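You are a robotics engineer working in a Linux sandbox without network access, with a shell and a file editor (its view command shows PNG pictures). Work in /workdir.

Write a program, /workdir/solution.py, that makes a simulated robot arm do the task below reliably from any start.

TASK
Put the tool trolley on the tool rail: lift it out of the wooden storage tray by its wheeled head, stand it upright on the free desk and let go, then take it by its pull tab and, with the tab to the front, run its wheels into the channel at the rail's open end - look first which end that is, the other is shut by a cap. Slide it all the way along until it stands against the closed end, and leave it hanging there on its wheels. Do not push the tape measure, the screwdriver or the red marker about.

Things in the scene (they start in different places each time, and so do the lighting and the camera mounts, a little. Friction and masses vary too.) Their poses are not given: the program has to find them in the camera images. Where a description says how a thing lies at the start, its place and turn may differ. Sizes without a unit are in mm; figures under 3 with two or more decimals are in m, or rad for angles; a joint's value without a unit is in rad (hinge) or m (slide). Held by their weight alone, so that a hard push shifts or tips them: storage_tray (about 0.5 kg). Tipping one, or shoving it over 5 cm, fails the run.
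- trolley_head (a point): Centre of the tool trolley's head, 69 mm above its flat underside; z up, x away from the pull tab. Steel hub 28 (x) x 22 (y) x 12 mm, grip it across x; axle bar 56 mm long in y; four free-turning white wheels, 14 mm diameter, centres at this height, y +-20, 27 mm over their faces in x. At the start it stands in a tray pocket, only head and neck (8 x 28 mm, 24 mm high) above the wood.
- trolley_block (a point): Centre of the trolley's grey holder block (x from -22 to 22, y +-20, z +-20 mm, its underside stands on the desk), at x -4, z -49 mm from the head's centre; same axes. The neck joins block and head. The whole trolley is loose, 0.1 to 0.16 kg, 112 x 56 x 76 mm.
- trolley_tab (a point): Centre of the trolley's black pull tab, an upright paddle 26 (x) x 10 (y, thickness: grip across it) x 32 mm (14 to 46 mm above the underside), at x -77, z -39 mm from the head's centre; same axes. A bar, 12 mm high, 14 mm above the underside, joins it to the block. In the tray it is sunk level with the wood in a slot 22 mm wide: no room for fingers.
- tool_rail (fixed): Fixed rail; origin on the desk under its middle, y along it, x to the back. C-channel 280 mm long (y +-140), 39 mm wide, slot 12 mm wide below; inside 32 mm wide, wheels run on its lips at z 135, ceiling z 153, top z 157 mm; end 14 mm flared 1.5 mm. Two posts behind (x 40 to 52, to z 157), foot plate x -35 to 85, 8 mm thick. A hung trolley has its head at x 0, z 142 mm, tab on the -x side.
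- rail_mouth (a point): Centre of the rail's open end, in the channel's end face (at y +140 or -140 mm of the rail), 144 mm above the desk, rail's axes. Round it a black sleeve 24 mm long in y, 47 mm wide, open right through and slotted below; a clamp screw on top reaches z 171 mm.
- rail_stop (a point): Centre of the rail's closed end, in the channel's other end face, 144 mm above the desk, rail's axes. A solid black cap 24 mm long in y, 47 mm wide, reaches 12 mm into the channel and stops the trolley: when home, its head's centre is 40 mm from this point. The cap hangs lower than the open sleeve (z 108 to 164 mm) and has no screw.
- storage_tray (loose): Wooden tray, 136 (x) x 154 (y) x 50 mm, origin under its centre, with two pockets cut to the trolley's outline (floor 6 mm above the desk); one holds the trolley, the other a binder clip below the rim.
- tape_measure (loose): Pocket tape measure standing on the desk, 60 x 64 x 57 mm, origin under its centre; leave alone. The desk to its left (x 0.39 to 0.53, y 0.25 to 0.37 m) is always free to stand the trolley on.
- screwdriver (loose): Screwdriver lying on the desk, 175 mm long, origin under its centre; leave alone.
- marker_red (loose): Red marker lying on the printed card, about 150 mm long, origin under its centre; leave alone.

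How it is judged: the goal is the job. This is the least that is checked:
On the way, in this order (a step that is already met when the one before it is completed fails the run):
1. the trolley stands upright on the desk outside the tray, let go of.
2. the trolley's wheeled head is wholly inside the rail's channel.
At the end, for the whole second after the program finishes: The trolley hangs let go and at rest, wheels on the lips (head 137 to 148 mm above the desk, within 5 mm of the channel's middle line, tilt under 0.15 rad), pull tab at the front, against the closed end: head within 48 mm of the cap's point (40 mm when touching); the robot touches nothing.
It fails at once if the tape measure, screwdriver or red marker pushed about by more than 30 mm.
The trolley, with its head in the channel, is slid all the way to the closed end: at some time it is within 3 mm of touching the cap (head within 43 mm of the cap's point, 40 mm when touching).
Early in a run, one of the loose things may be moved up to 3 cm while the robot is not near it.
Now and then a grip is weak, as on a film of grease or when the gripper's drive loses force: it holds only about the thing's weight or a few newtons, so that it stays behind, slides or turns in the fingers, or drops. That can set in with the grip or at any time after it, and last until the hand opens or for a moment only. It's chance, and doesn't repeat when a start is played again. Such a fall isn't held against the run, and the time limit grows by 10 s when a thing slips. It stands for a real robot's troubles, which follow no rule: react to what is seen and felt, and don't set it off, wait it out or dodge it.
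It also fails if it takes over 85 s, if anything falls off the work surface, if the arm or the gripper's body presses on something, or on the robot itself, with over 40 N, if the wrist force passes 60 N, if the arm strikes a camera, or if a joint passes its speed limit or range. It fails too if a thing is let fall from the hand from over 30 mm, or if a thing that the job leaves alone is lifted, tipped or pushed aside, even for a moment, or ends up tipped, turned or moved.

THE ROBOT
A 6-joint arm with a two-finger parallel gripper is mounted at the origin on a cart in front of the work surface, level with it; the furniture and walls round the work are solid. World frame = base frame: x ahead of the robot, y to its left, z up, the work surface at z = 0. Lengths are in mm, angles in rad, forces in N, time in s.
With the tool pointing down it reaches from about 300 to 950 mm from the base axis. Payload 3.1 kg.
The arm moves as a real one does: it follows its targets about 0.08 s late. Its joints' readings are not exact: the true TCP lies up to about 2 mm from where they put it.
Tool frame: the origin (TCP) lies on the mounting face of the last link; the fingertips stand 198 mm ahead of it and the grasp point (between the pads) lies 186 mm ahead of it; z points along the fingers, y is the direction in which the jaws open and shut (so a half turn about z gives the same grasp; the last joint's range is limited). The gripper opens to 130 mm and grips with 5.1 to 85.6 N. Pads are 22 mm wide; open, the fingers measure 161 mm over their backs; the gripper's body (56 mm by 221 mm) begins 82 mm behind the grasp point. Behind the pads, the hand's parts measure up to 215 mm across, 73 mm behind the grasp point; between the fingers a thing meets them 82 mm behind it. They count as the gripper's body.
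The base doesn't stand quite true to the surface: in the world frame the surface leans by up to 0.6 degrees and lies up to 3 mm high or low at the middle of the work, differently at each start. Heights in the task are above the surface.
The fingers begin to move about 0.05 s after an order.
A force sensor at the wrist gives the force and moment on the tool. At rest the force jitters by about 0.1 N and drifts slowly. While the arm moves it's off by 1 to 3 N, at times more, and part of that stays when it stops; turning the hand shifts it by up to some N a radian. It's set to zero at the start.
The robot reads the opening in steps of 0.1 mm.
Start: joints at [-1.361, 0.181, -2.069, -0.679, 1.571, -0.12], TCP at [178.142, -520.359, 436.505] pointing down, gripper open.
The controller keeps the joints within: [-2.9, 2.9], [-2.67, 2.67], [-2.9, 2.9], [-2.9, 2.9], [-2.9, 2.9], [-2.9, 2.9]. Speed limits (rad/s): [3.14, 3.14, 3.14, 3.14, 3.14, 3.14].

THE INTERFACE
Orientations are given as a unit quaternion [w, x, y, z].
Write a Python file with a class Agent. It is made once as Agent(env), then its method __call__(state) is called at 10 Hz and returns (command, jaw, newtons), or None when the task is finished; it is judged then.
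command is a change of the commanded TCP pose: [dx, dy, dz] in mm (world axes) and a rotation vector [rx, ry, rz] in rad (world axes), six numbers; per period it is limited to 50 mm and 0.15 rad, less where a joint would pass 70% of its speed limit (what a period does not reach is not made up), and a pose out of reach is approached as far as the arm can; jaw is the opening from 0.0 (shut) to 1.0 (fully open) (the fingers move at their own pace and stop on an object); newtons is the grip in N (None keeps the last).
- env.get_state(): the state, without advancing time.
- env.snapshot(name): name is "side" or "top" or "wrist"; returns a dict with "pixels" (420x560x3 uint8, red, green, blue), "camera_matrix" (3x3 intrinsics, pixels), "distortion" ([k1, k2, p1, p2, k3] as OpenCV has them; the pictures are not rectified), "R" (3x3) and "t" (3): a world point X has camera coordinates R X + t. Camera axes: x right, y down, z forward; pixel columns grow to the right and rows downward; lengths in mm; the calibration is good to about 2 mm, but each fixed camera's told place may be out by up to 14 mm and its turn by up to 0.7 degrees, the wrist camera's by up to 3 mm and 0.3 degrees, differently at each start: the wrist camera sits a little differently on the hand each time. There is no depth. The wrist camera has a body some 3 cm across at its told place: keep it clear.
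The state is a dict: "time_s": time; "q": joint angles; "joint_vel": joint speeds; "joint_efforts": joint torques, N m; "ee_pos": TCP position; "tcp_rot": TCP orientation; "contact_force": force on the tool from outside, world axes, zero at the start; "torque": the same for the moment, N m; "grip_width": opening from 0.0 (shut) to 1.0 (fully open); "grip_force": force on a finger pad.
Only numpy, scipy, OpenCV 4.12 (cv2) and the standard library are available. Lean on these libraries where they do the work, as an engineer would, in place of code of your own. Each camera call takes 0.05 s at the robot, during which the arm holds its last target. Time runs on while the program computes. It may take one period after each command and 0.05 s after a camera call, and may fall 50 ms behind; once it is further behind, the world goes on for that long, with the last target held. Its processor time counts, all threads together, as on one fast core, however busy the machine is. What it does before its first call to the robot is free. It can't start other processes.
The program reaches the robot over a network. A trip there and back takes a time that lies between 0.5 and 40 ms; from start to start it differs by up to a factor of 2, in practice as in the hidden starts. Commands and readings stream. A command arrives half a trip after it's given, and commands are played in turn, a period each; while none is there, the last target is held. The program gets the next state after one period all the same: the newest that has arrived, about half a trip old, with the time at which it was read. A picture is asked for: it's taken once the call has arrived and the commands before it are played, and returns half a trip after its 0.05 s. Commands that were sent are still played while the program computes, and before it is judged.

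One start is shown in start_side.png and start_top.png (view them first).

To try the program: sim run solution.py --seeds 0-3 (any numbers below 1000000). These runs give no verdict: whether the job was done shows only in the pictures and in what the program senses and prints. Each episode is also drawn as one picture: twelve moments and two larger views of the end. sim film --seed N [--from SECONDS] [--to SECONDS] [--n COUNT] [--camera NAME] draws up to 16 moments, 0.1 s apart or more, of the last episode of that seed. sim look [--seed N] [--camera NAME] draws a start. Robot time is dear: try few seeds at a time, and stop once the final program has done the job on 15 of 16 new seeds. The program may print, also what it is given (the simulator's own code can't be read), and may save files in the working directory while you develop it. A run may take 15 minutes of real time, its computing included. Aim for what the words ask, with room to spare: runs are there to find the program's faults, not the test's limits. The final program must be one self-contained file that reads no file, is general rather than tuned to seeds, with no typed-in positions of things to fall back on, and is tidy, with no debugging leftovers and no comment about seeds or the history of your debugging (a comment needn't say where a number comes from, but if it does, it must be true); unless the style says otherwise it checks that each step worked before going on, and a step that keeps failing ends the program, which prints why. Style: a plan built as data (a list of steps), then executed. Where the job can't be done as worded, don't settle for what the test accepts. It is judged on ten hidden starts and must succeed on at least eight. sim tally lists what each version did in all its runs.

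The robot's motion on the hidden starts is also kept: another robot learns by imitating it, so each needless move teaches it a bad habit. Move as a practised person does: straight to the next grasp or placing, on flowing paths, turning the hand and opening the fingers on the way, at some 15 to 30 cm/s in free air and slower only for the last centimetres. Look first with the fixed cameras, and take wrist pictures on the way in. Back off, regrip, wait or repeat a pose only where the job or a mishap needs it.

View /workdir/start_side.png

View /workdir/start_top.png

```bash
cd /workdir; ls -la; sim --help; sim run --help; sim look --help; sim film --help; nproc; python3 -c "import cv2,scipy,numpy;print(cv2.__version__,scipy.__version__,numpy.__version__)"
```

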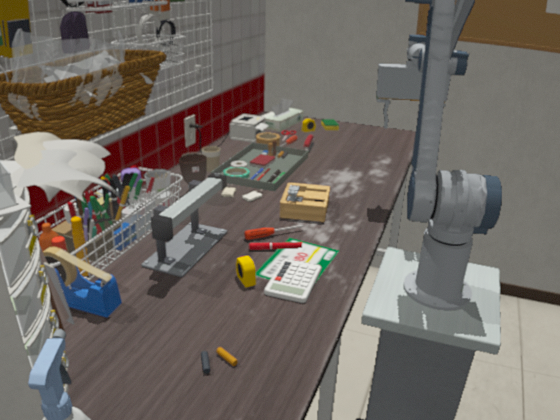

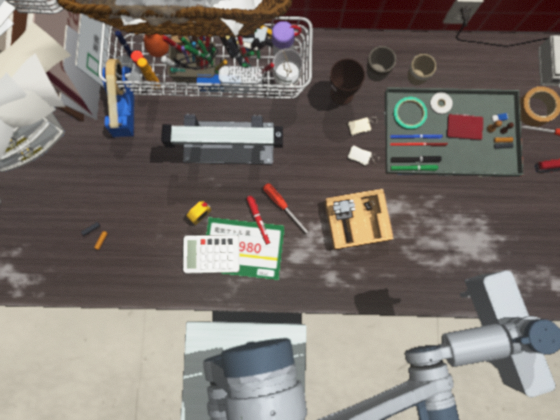

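```text
total 704
drwxr-xr-x  3 agent agent   4096 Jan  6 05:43 .
drwxr-xr-x 23 root  root    4096 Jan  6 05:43 ..
drwxr-xr-x  2 agent agent   4096 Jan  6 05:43 pics
-rw-r--r--  1 agent agent 361575 Jan  1  1970 start_side.png
-rw-r--r--  1 agent agent 342772 Jan  1  1970 start_top.png
usage: sim [-h] {run,look,film,tally} ...

positional arguments:
  {run,look,film,tally}

options:
  -h, --help            show this help message and exit
usage: sim run [-h] [--seeds SEEDS] [--film] program

positional arguments:
  program

options:
  -h, --help     show this help message and exit
  --seeds SEEDS
  --film
usage: sim look [-h] [--seed SEED] [--camera CAMERA]

options:
  -h, --help       show this help message and exit
  --seed SEED
  --camera CAMERA
usage: sim film [-h] [--seed SEED] [--from START] [--to STOP] [--n N]
                [--camera CAMERA]

options:
  -h, --help       show this help message and exit
  --seed SEED
  --from START
  --to STOP
  --n N
  --camera CAMERA
4
4.12.0 1.16.1 2.3.5
```

```bash
cd /workdir; sim look --seed 0; sim look --seed 1 --camera top; sim look --seed 1 --camera wrist; ls -la pics; sim tally
```

```text
picture: /workdir/pics/look_1.png
picture: /workdir/pics/look_2.png
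picture: /workdir/pics/look_3.png
total 984
drwxr-xr-x 2 agent agent   4096 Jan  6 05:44 .
drwxr-xr-x 3 agent agent   4096 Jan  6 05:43 ..
-rw-r--r-- 1 agent agent 357080 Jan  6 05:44 look_1.png
-rw-r--r-- 1 agent agent 347616 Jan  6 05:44 look_2.png
-rw-r--r-- 1 agent agent 289477 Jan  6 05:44 look_3.png
no runs yet
```

View /workdir/pics/look_1.png

View /workdir/pics/look_2.png

View /workdir/pics/look_3.png

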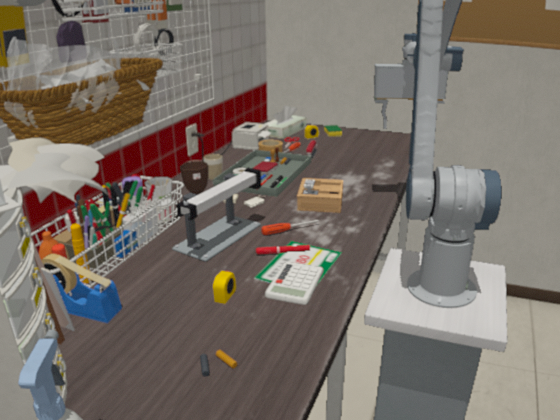

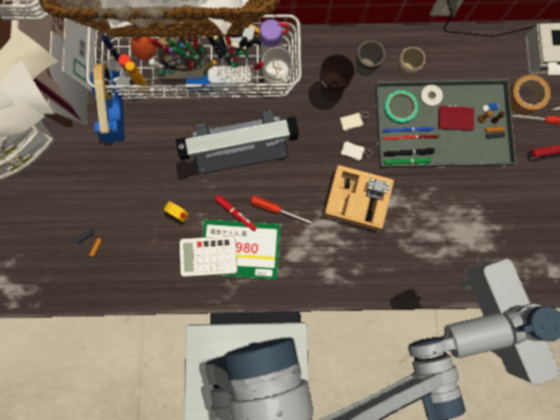

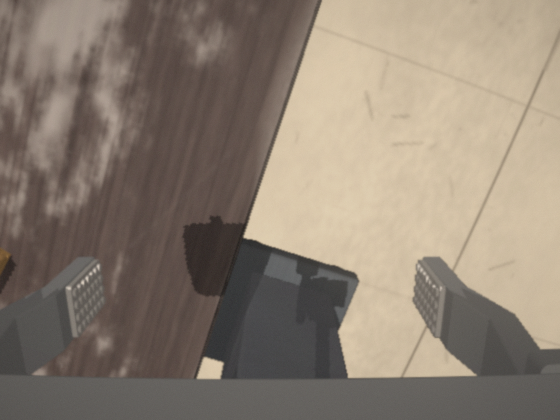

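```bash
mkdir -p /workdir/dev/d && cd /workdir && cat > dev/probe0.py <<'E'
import numpy as np, pickle, time, os
class Agent:
    def __init__(s, env):
        s.env=env
    def __call__(s, st):
        d={'st':st}
        for n in ('side','top','wrist'):
            d[n]=s.env.snapshot(n)
        k=len([f for f in os.listdir('/workdir/dev/d') if f.startswith('start')])
        pickle.dump(d,open('/workdir/dev/d/start_%d.pkl'%time.time_ns(),'wb'))
        np.set_printoptions(precision=3,suppress=True)
        print(st, os.getcwd())
        for n in ('side','top','wrist'):
            c=d[n]; print(n,{k:v for k,v in c.items() if k!='pixels'}, -np.array(c['R']).T@c['t'])
        return None
E
sim run dev/probe0.py --seeds 0-1; ls dev/d pics
```

```text
seed 0: ran (1.57 s)
  peaks (forces smoothed over 0.04 s; joint_speed as a share of its limit): {'wrist_N': 0.34, 'joint_speed': 0.0}
  printed:
    {'time_s': 0.0, 'q': array([-1.36 ,  0.185, -2.073, -0.677,  1.572, -0.12 ]), 'joint_vel': array([ 0.001,  0.002, -0.004,  0.001, -0.001,  0.   ]), 'joint_efforts': array([ -0.037, -21.726,  14.693,  -4.371,  -0.005,   0.004]), 'ee_pos': array([ 178.708, -519.696,  431.912]), 'tcp_rot': array([-0.004,  0.814, -0.581, -0.003]), 'contact_force': array([0., 0., 0.]), 'torque': array([-0., -0.,  0.]), 'grip_force': 0.0, 'grip_width': 0.9998772817916859} /workdir
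    side {'camera_matrix': array([[497.206,   0.   , 272.953],
           [  0.   , 497.206, 200.625],
           [  0.   ,   0.   ,   1.   ]]), 'distortion': array([-0.157,  0.   ,  0.   ,  0.   ,  0.   ]), 'R': array([[-0.926, -0.378, -0.011],
           [-0.146,  0.386, -0.911],
           [ 0.349, -0.842, -0.412]]), 't': array([ 394.418,  192.094, 1138.638])} [  -4.002 1033.203  649.182]
    top {'camera_matrix': array([[515.859,   0.   , 276.705],
           [  0.   , 515.859, 203.495],
           [  0.   ,   0.   ,   1.   ]]), 'distortion': array([0.035, 0.   , 0.   , 0.   , 0.   ]), 'R': array([[-0.003, -1.   , -0.004],
           [-0.982,  0.004, -0.189],
           [ 0.189,  0.003, -0.982]]), 't': array([ -61.192,  497.099, 1335.1  ])} [ 236.095  -67.249 1404.664]
    wrist {'camera_matrix': array([[461.389,   0.   , 280.251],
           [  0.   , 461.389, 207.534],
           [  0.   ,   0.   ,   1.   ]]), 'distortion': array([-0.076,  0.   ,  0.   ,  0.   ,  0.   ]), 'R': array([[-0.945, -0.326, -0.004],
           [-0.314,  0.907,  0.279],
           [-0.087,  0.265, -0.96 ]]), 't': array([ -5.571, 491.29 , 570.124])} [ 198.712 -598.907  410.197]
seed 1: ran (1.57 s)
  peaks (forces smoothed over 0.04 s; joint_speed as a share of its limit): {'wrist_N': 0.02, 'joint_speed': 0.0}
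  printed:
    {'time_s': 0.0, 'q': array([-1.363,  0.185, -2.069, -0.677,  1.569, -0.12 ]), 'joint_vel': array([-0.   ,  0.   , -0.   ,  0.   ,  0.002,  0.001]), 'joint_efforts': array([  0.118, -21.885,  18.524,  -4.43 ,   0.042,   0.01 ]), 'ee_pos': array([ 177.397, -521.271,  433.778]), 'tcp_rot': array([-0.001,  0.813, -0.582, -0.003]), 'contact_force': array([0., 0., 0.]), 'torque': array([0.006, 0.004, 0.002]), 'grip_force': 0.0, 'grip_width': 0.9998772817916859} /workdir
    side {'camera_matrix': array([[497.206,   0.   , 272.953],
           [  0.   , 497.206, 200.625],
           [  0.   ,   0.   ,   1.   ]]), 'distortion': array([-0.157,  0.   ,  0.   ,  0.   ,  0.   ]), 'R': array([[-0.933, -0.359,  0.004],
           [-0.156,  0.395, -0.906],
           [ 0.324, -0.846, -0.424]]), 't': array([ 389.364,  196.541, 1157.552])} [  19.209 1041.325  667.407]
    top {'camera_matrix': array([[515.859,   0.   , 276.705],
           [  0.   , 515.859, 203.495],
           [  0.   ,   0.   ,   1.   ]]), 'distortion': array([0.035, 0.   , 0.   , 0.   , 0.   ]), 'R': array([[-0.019, -1.   , -0.001],
           [-0.987,  0.019, -0.157],
           [ 0.157, -0.002, -0.988]]), 't': array([ -60.501,  454.538, 1338.108])} [ 237.258  -66.339 1392.876]
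    wrist {'camera_matrix': array([[461.389,   0.   , 280.251],
           [  0.   , 461.389, 207.534],
           [  0.   ,   0.   ,   1.   ]]), 'distortion': array([-0.076,  0.   ,  0.   ,  0.   ,  0.   ]), 'R': array([[-0.946, -0.323,  0.   ],
           [-0.311,  0.91 ,  0.276],
           [-0.089,  0.261, -0.961]]), 't': array([ -7.779, 493.823, 570.79 ])} [ 197.129 -600.652  412.408]
2 run
dev/d:
start_1799214272656423025.pkl
start_1799214272684575077.pkl

pics:
look_1.png
look_2.png
look_3.png
```

```bash
cd /workdir; rm dev/d/*; sed -i '/print(/d; /for n in (.side.,.top.,.wrist.):$/!b' dev/probe0.py; cat > dev/probe0.py <<'E'
import numpy as np, pickle, time, os
class Agent:
    def __init__(s, env):
        s.env=env
    def __call__(s, st):
        d={'st':st}
        for n in ('side','top','wrist'):
            d[n]=s.env.snapshot(n)
        f='/workdir/dev/d/start_%d.pkl'%time.time_ns()
        pickle.dump(d,open(f,'wb'))
        print(f)
        return None
E
sim run dev/probe0.py --seeds 0-15 > dev/o.txt; python3 - <<'E'
import re,os
t=open('dev/o.txt').read()
for s,f in re.findall(r'seed (\d+):.*?(/workdir/dev/d/start_\d+.pkl)',t,re.S):
    os.rename(f,'dev/d/s%s.pkl'%s)
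E
ls dev/d pics; tail -5 dev/o.txt
python3 - <<'E'
import pickle,cv2,numpy as np
T=[];S=[]
for i in range(16):
    d=pickle.load(open('dev/d/s%d.pkl'%i,'rb'))
    T.append(cv2.resize(d['top']['pixels'][80:290,130:430,::-1],None,fx=1.6,fy=1.6,interpolation=cv2.INTER_CUBIC))
    S.append(cv2.resize(d['side']['pixels'][140:320,130:360,::-1],None,fx=2,fy=2,interpolation=cv2.INTER_CUBIC))
g=lambda T:np.vstack([np.hstack(T[i:i+4]) for i in range(0,16,4)])
cv2.imwrite('dev/T.png',g(T));cv2.imwrite('dev/S.png',g(S))
E
```

```text
dev/d:
s0.pkl
s1.pkl
s10.pkl
s11.pkl
s12.pkl
s13.pkl
s14.pkl
s15.pkl
s2.pkl
s3.pkl
s4.pkl
s5.pkl
s6.pkl
s7.pkl
s8.pkl
s9.pkl

pics:
look_1.png
look_2.png
look_3.png
seed 15: ran (1.56 s)
  peaks (forces smoothed over 0.04 s; joint_speed as a share of its limit): {'wrist_N': 0.3, 'joint_speed': 0.0}
  printed:
    /workdir/dev/d/start_1799214305321044811.pkl
16 run
```

View /workdir/dev/T.png

View /workdir/dev/S.png

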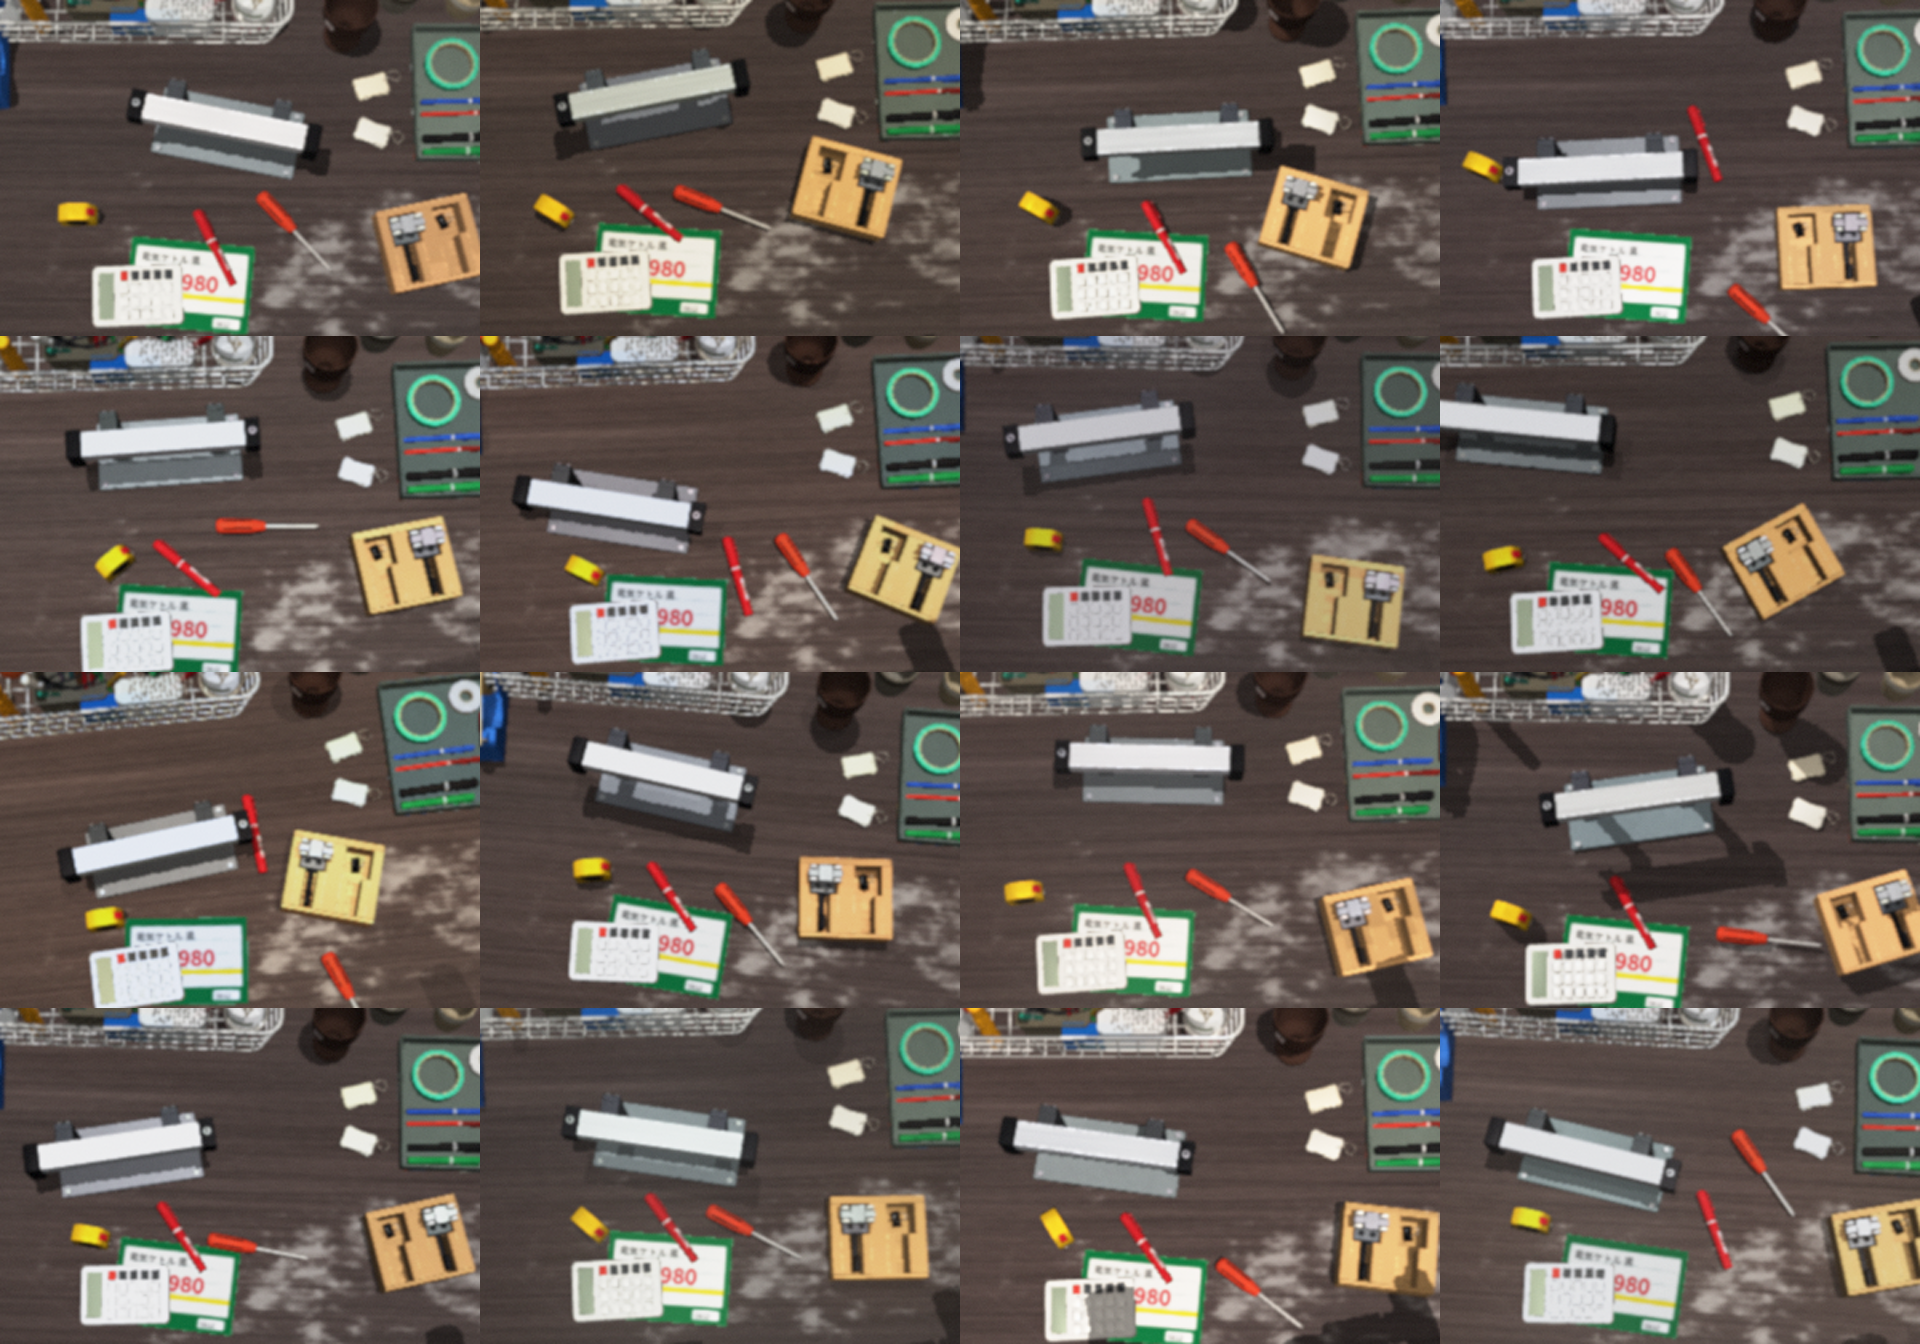

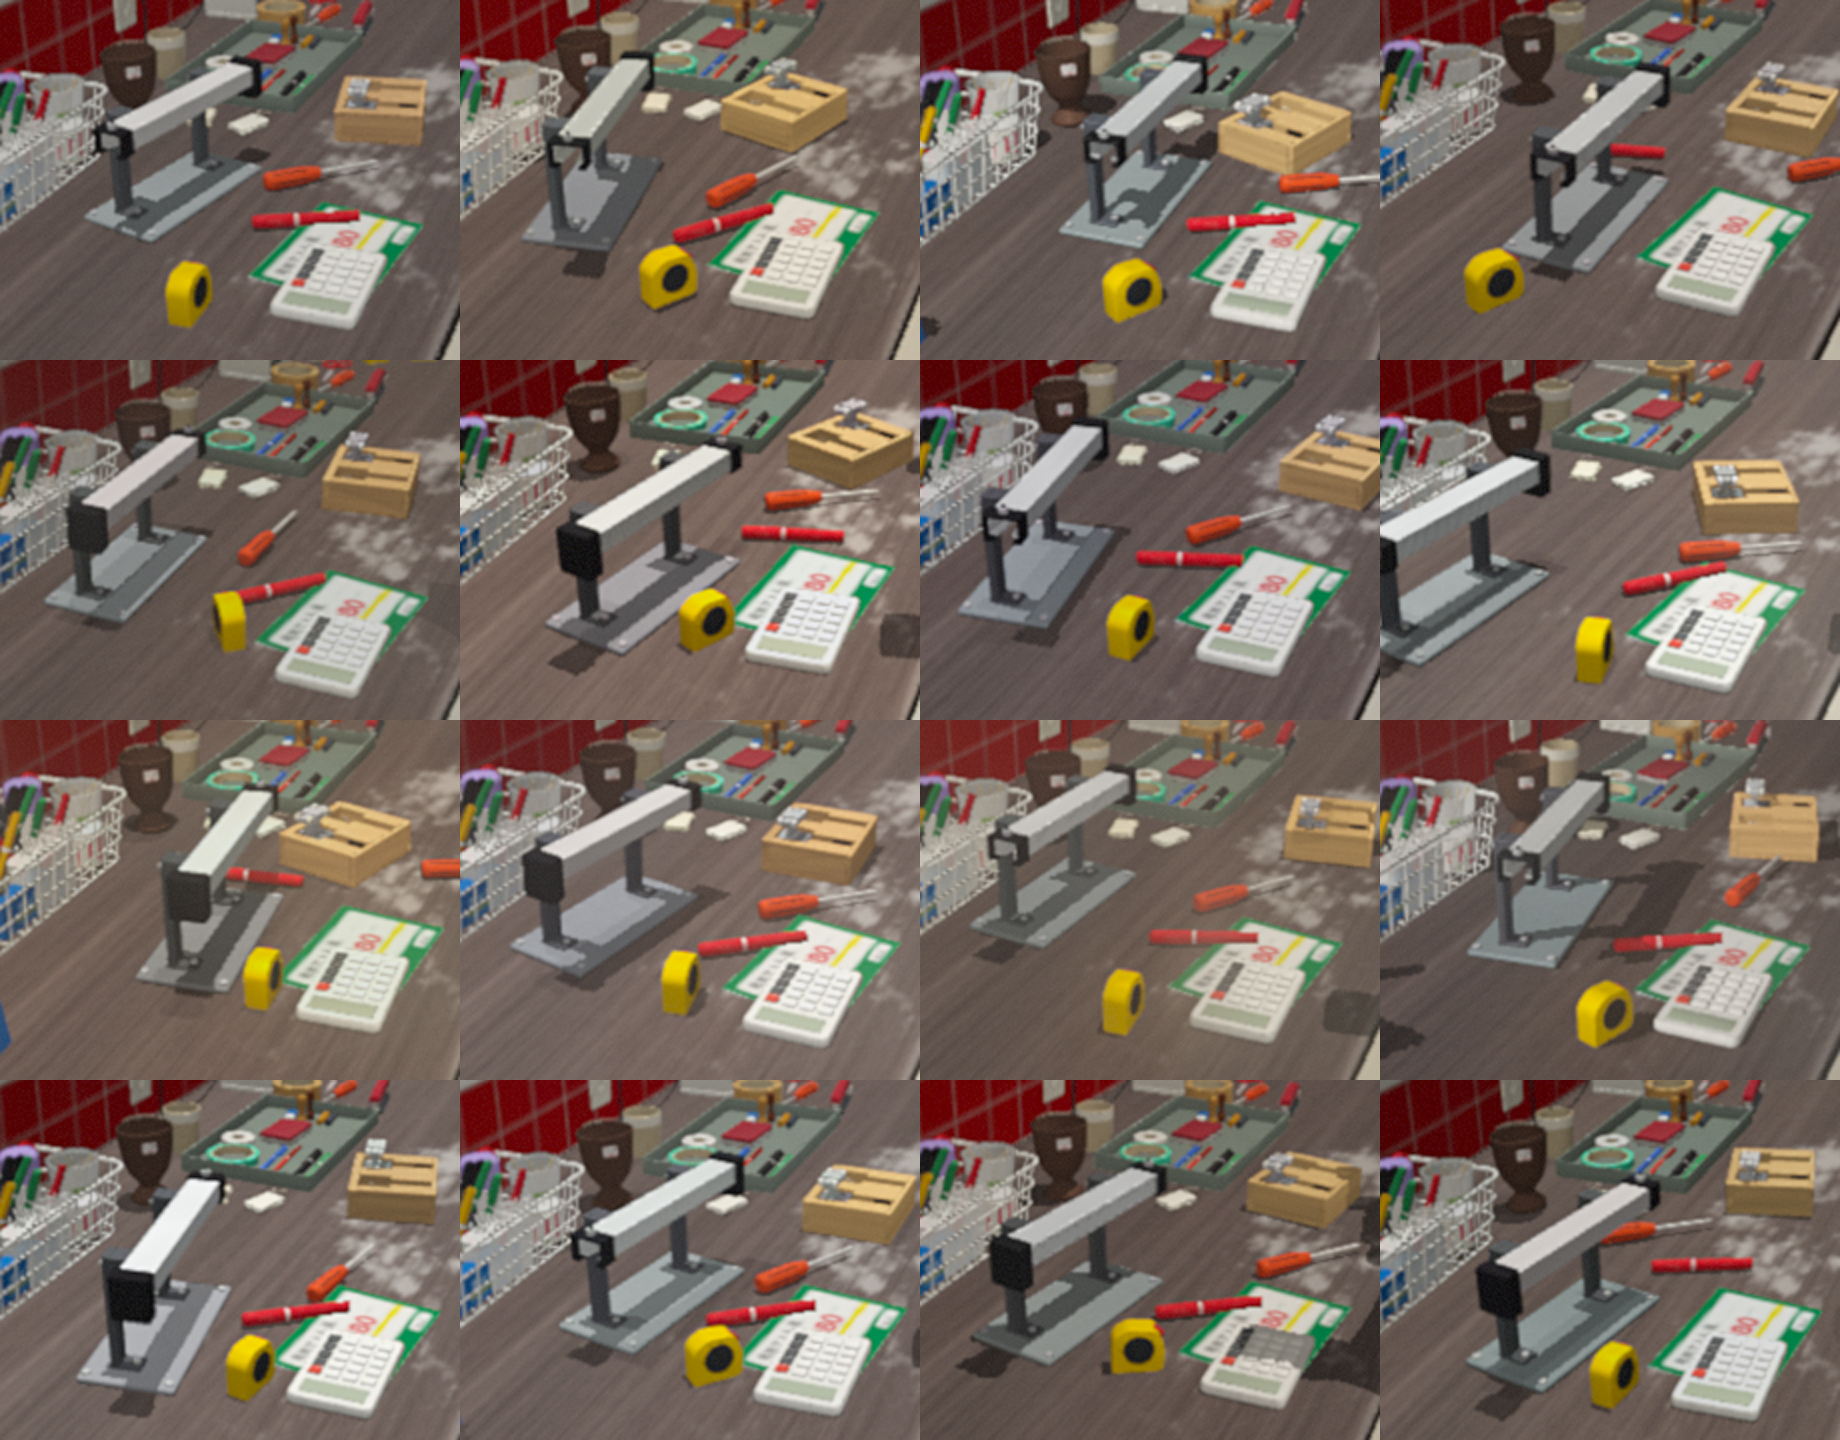

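```bash
cd /workdir; cat > dev/c.py <<'E'
import pickle,cv2,numpy as np,time
class View:
    def __init__(s,snap):
        s.img=np.ascontiguousarray(snap['pixels']);s.K=np.array(snap['camera_matrix'],float);s.dist=np.array(snap['distortion'],float)
        s.R=np.array(snap['R'],float);s.t=np.array(snap['t'],float);s.eye=-s.R.T@s.t
    def project(s,P):
        c=P@s.R.T+s.t; n=c[...,:2]/np.maximum(c[...,2:],1)
        r2=np.minimum((n*n).sum(-1,keepdims=True),2)
        return n*(1+s.dist[0]*r2)*s.K[[0,1],[0,1]]+s.K[:2,2]
    def plan(s,c,yaw,z,hx,hy,res):
        u=np.arange(-hx,hx+res/2,res);v=np.arange(-hy,hy+res/2,res)
        U,V=np.meshgrid(u,v,indexing='ij')
        P=np.stack([c[0]+np.cos(yaw)*U-np.sin(yaw)*V,c[1]+np.sin(yaw)*U+np.cos(yaw)*V,np.full_like(U,z)],-1)
        m=s.project(P).astype(np.float32)
        return cv2.remap(s.img,m,None,cv2.INTER_LINEAR)
E
python3 - <<'E'
import sys;sys.path.insert(0,'dev')
from c import *
T=[]
for i in (0,7,8,11):
    d=pickle.load(open('dev/d/s%d.pkl'%i,'rb'));v=View(d['top'])
    im=v.plan((600,0),0,50,350,600,1.25)[::-1,::-1,::-1].copy()
    for x in range(300,951,100):
        r=int((950-x)/1.25);cv2.line(im,(0,r),(2000,r),(255,255,0),1);cv2.putText(im,str(x),(0,r),0,.4,(0,255,255))
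    for y in range(-500,601,100):
        r=int((600-y)/1.25);cv2.line(im,(r,0),(r,2000),(255,255,0),1);cv2.putText(im,str(y),(r,550),0,.4,(0,255,255))
    T.append(im)
cv2.imwrite('dev/T.png',np.vstack([np.hstack(T[:2]),np.hstack(T[2:])]))
E
```

View /workdir/dev/T.png

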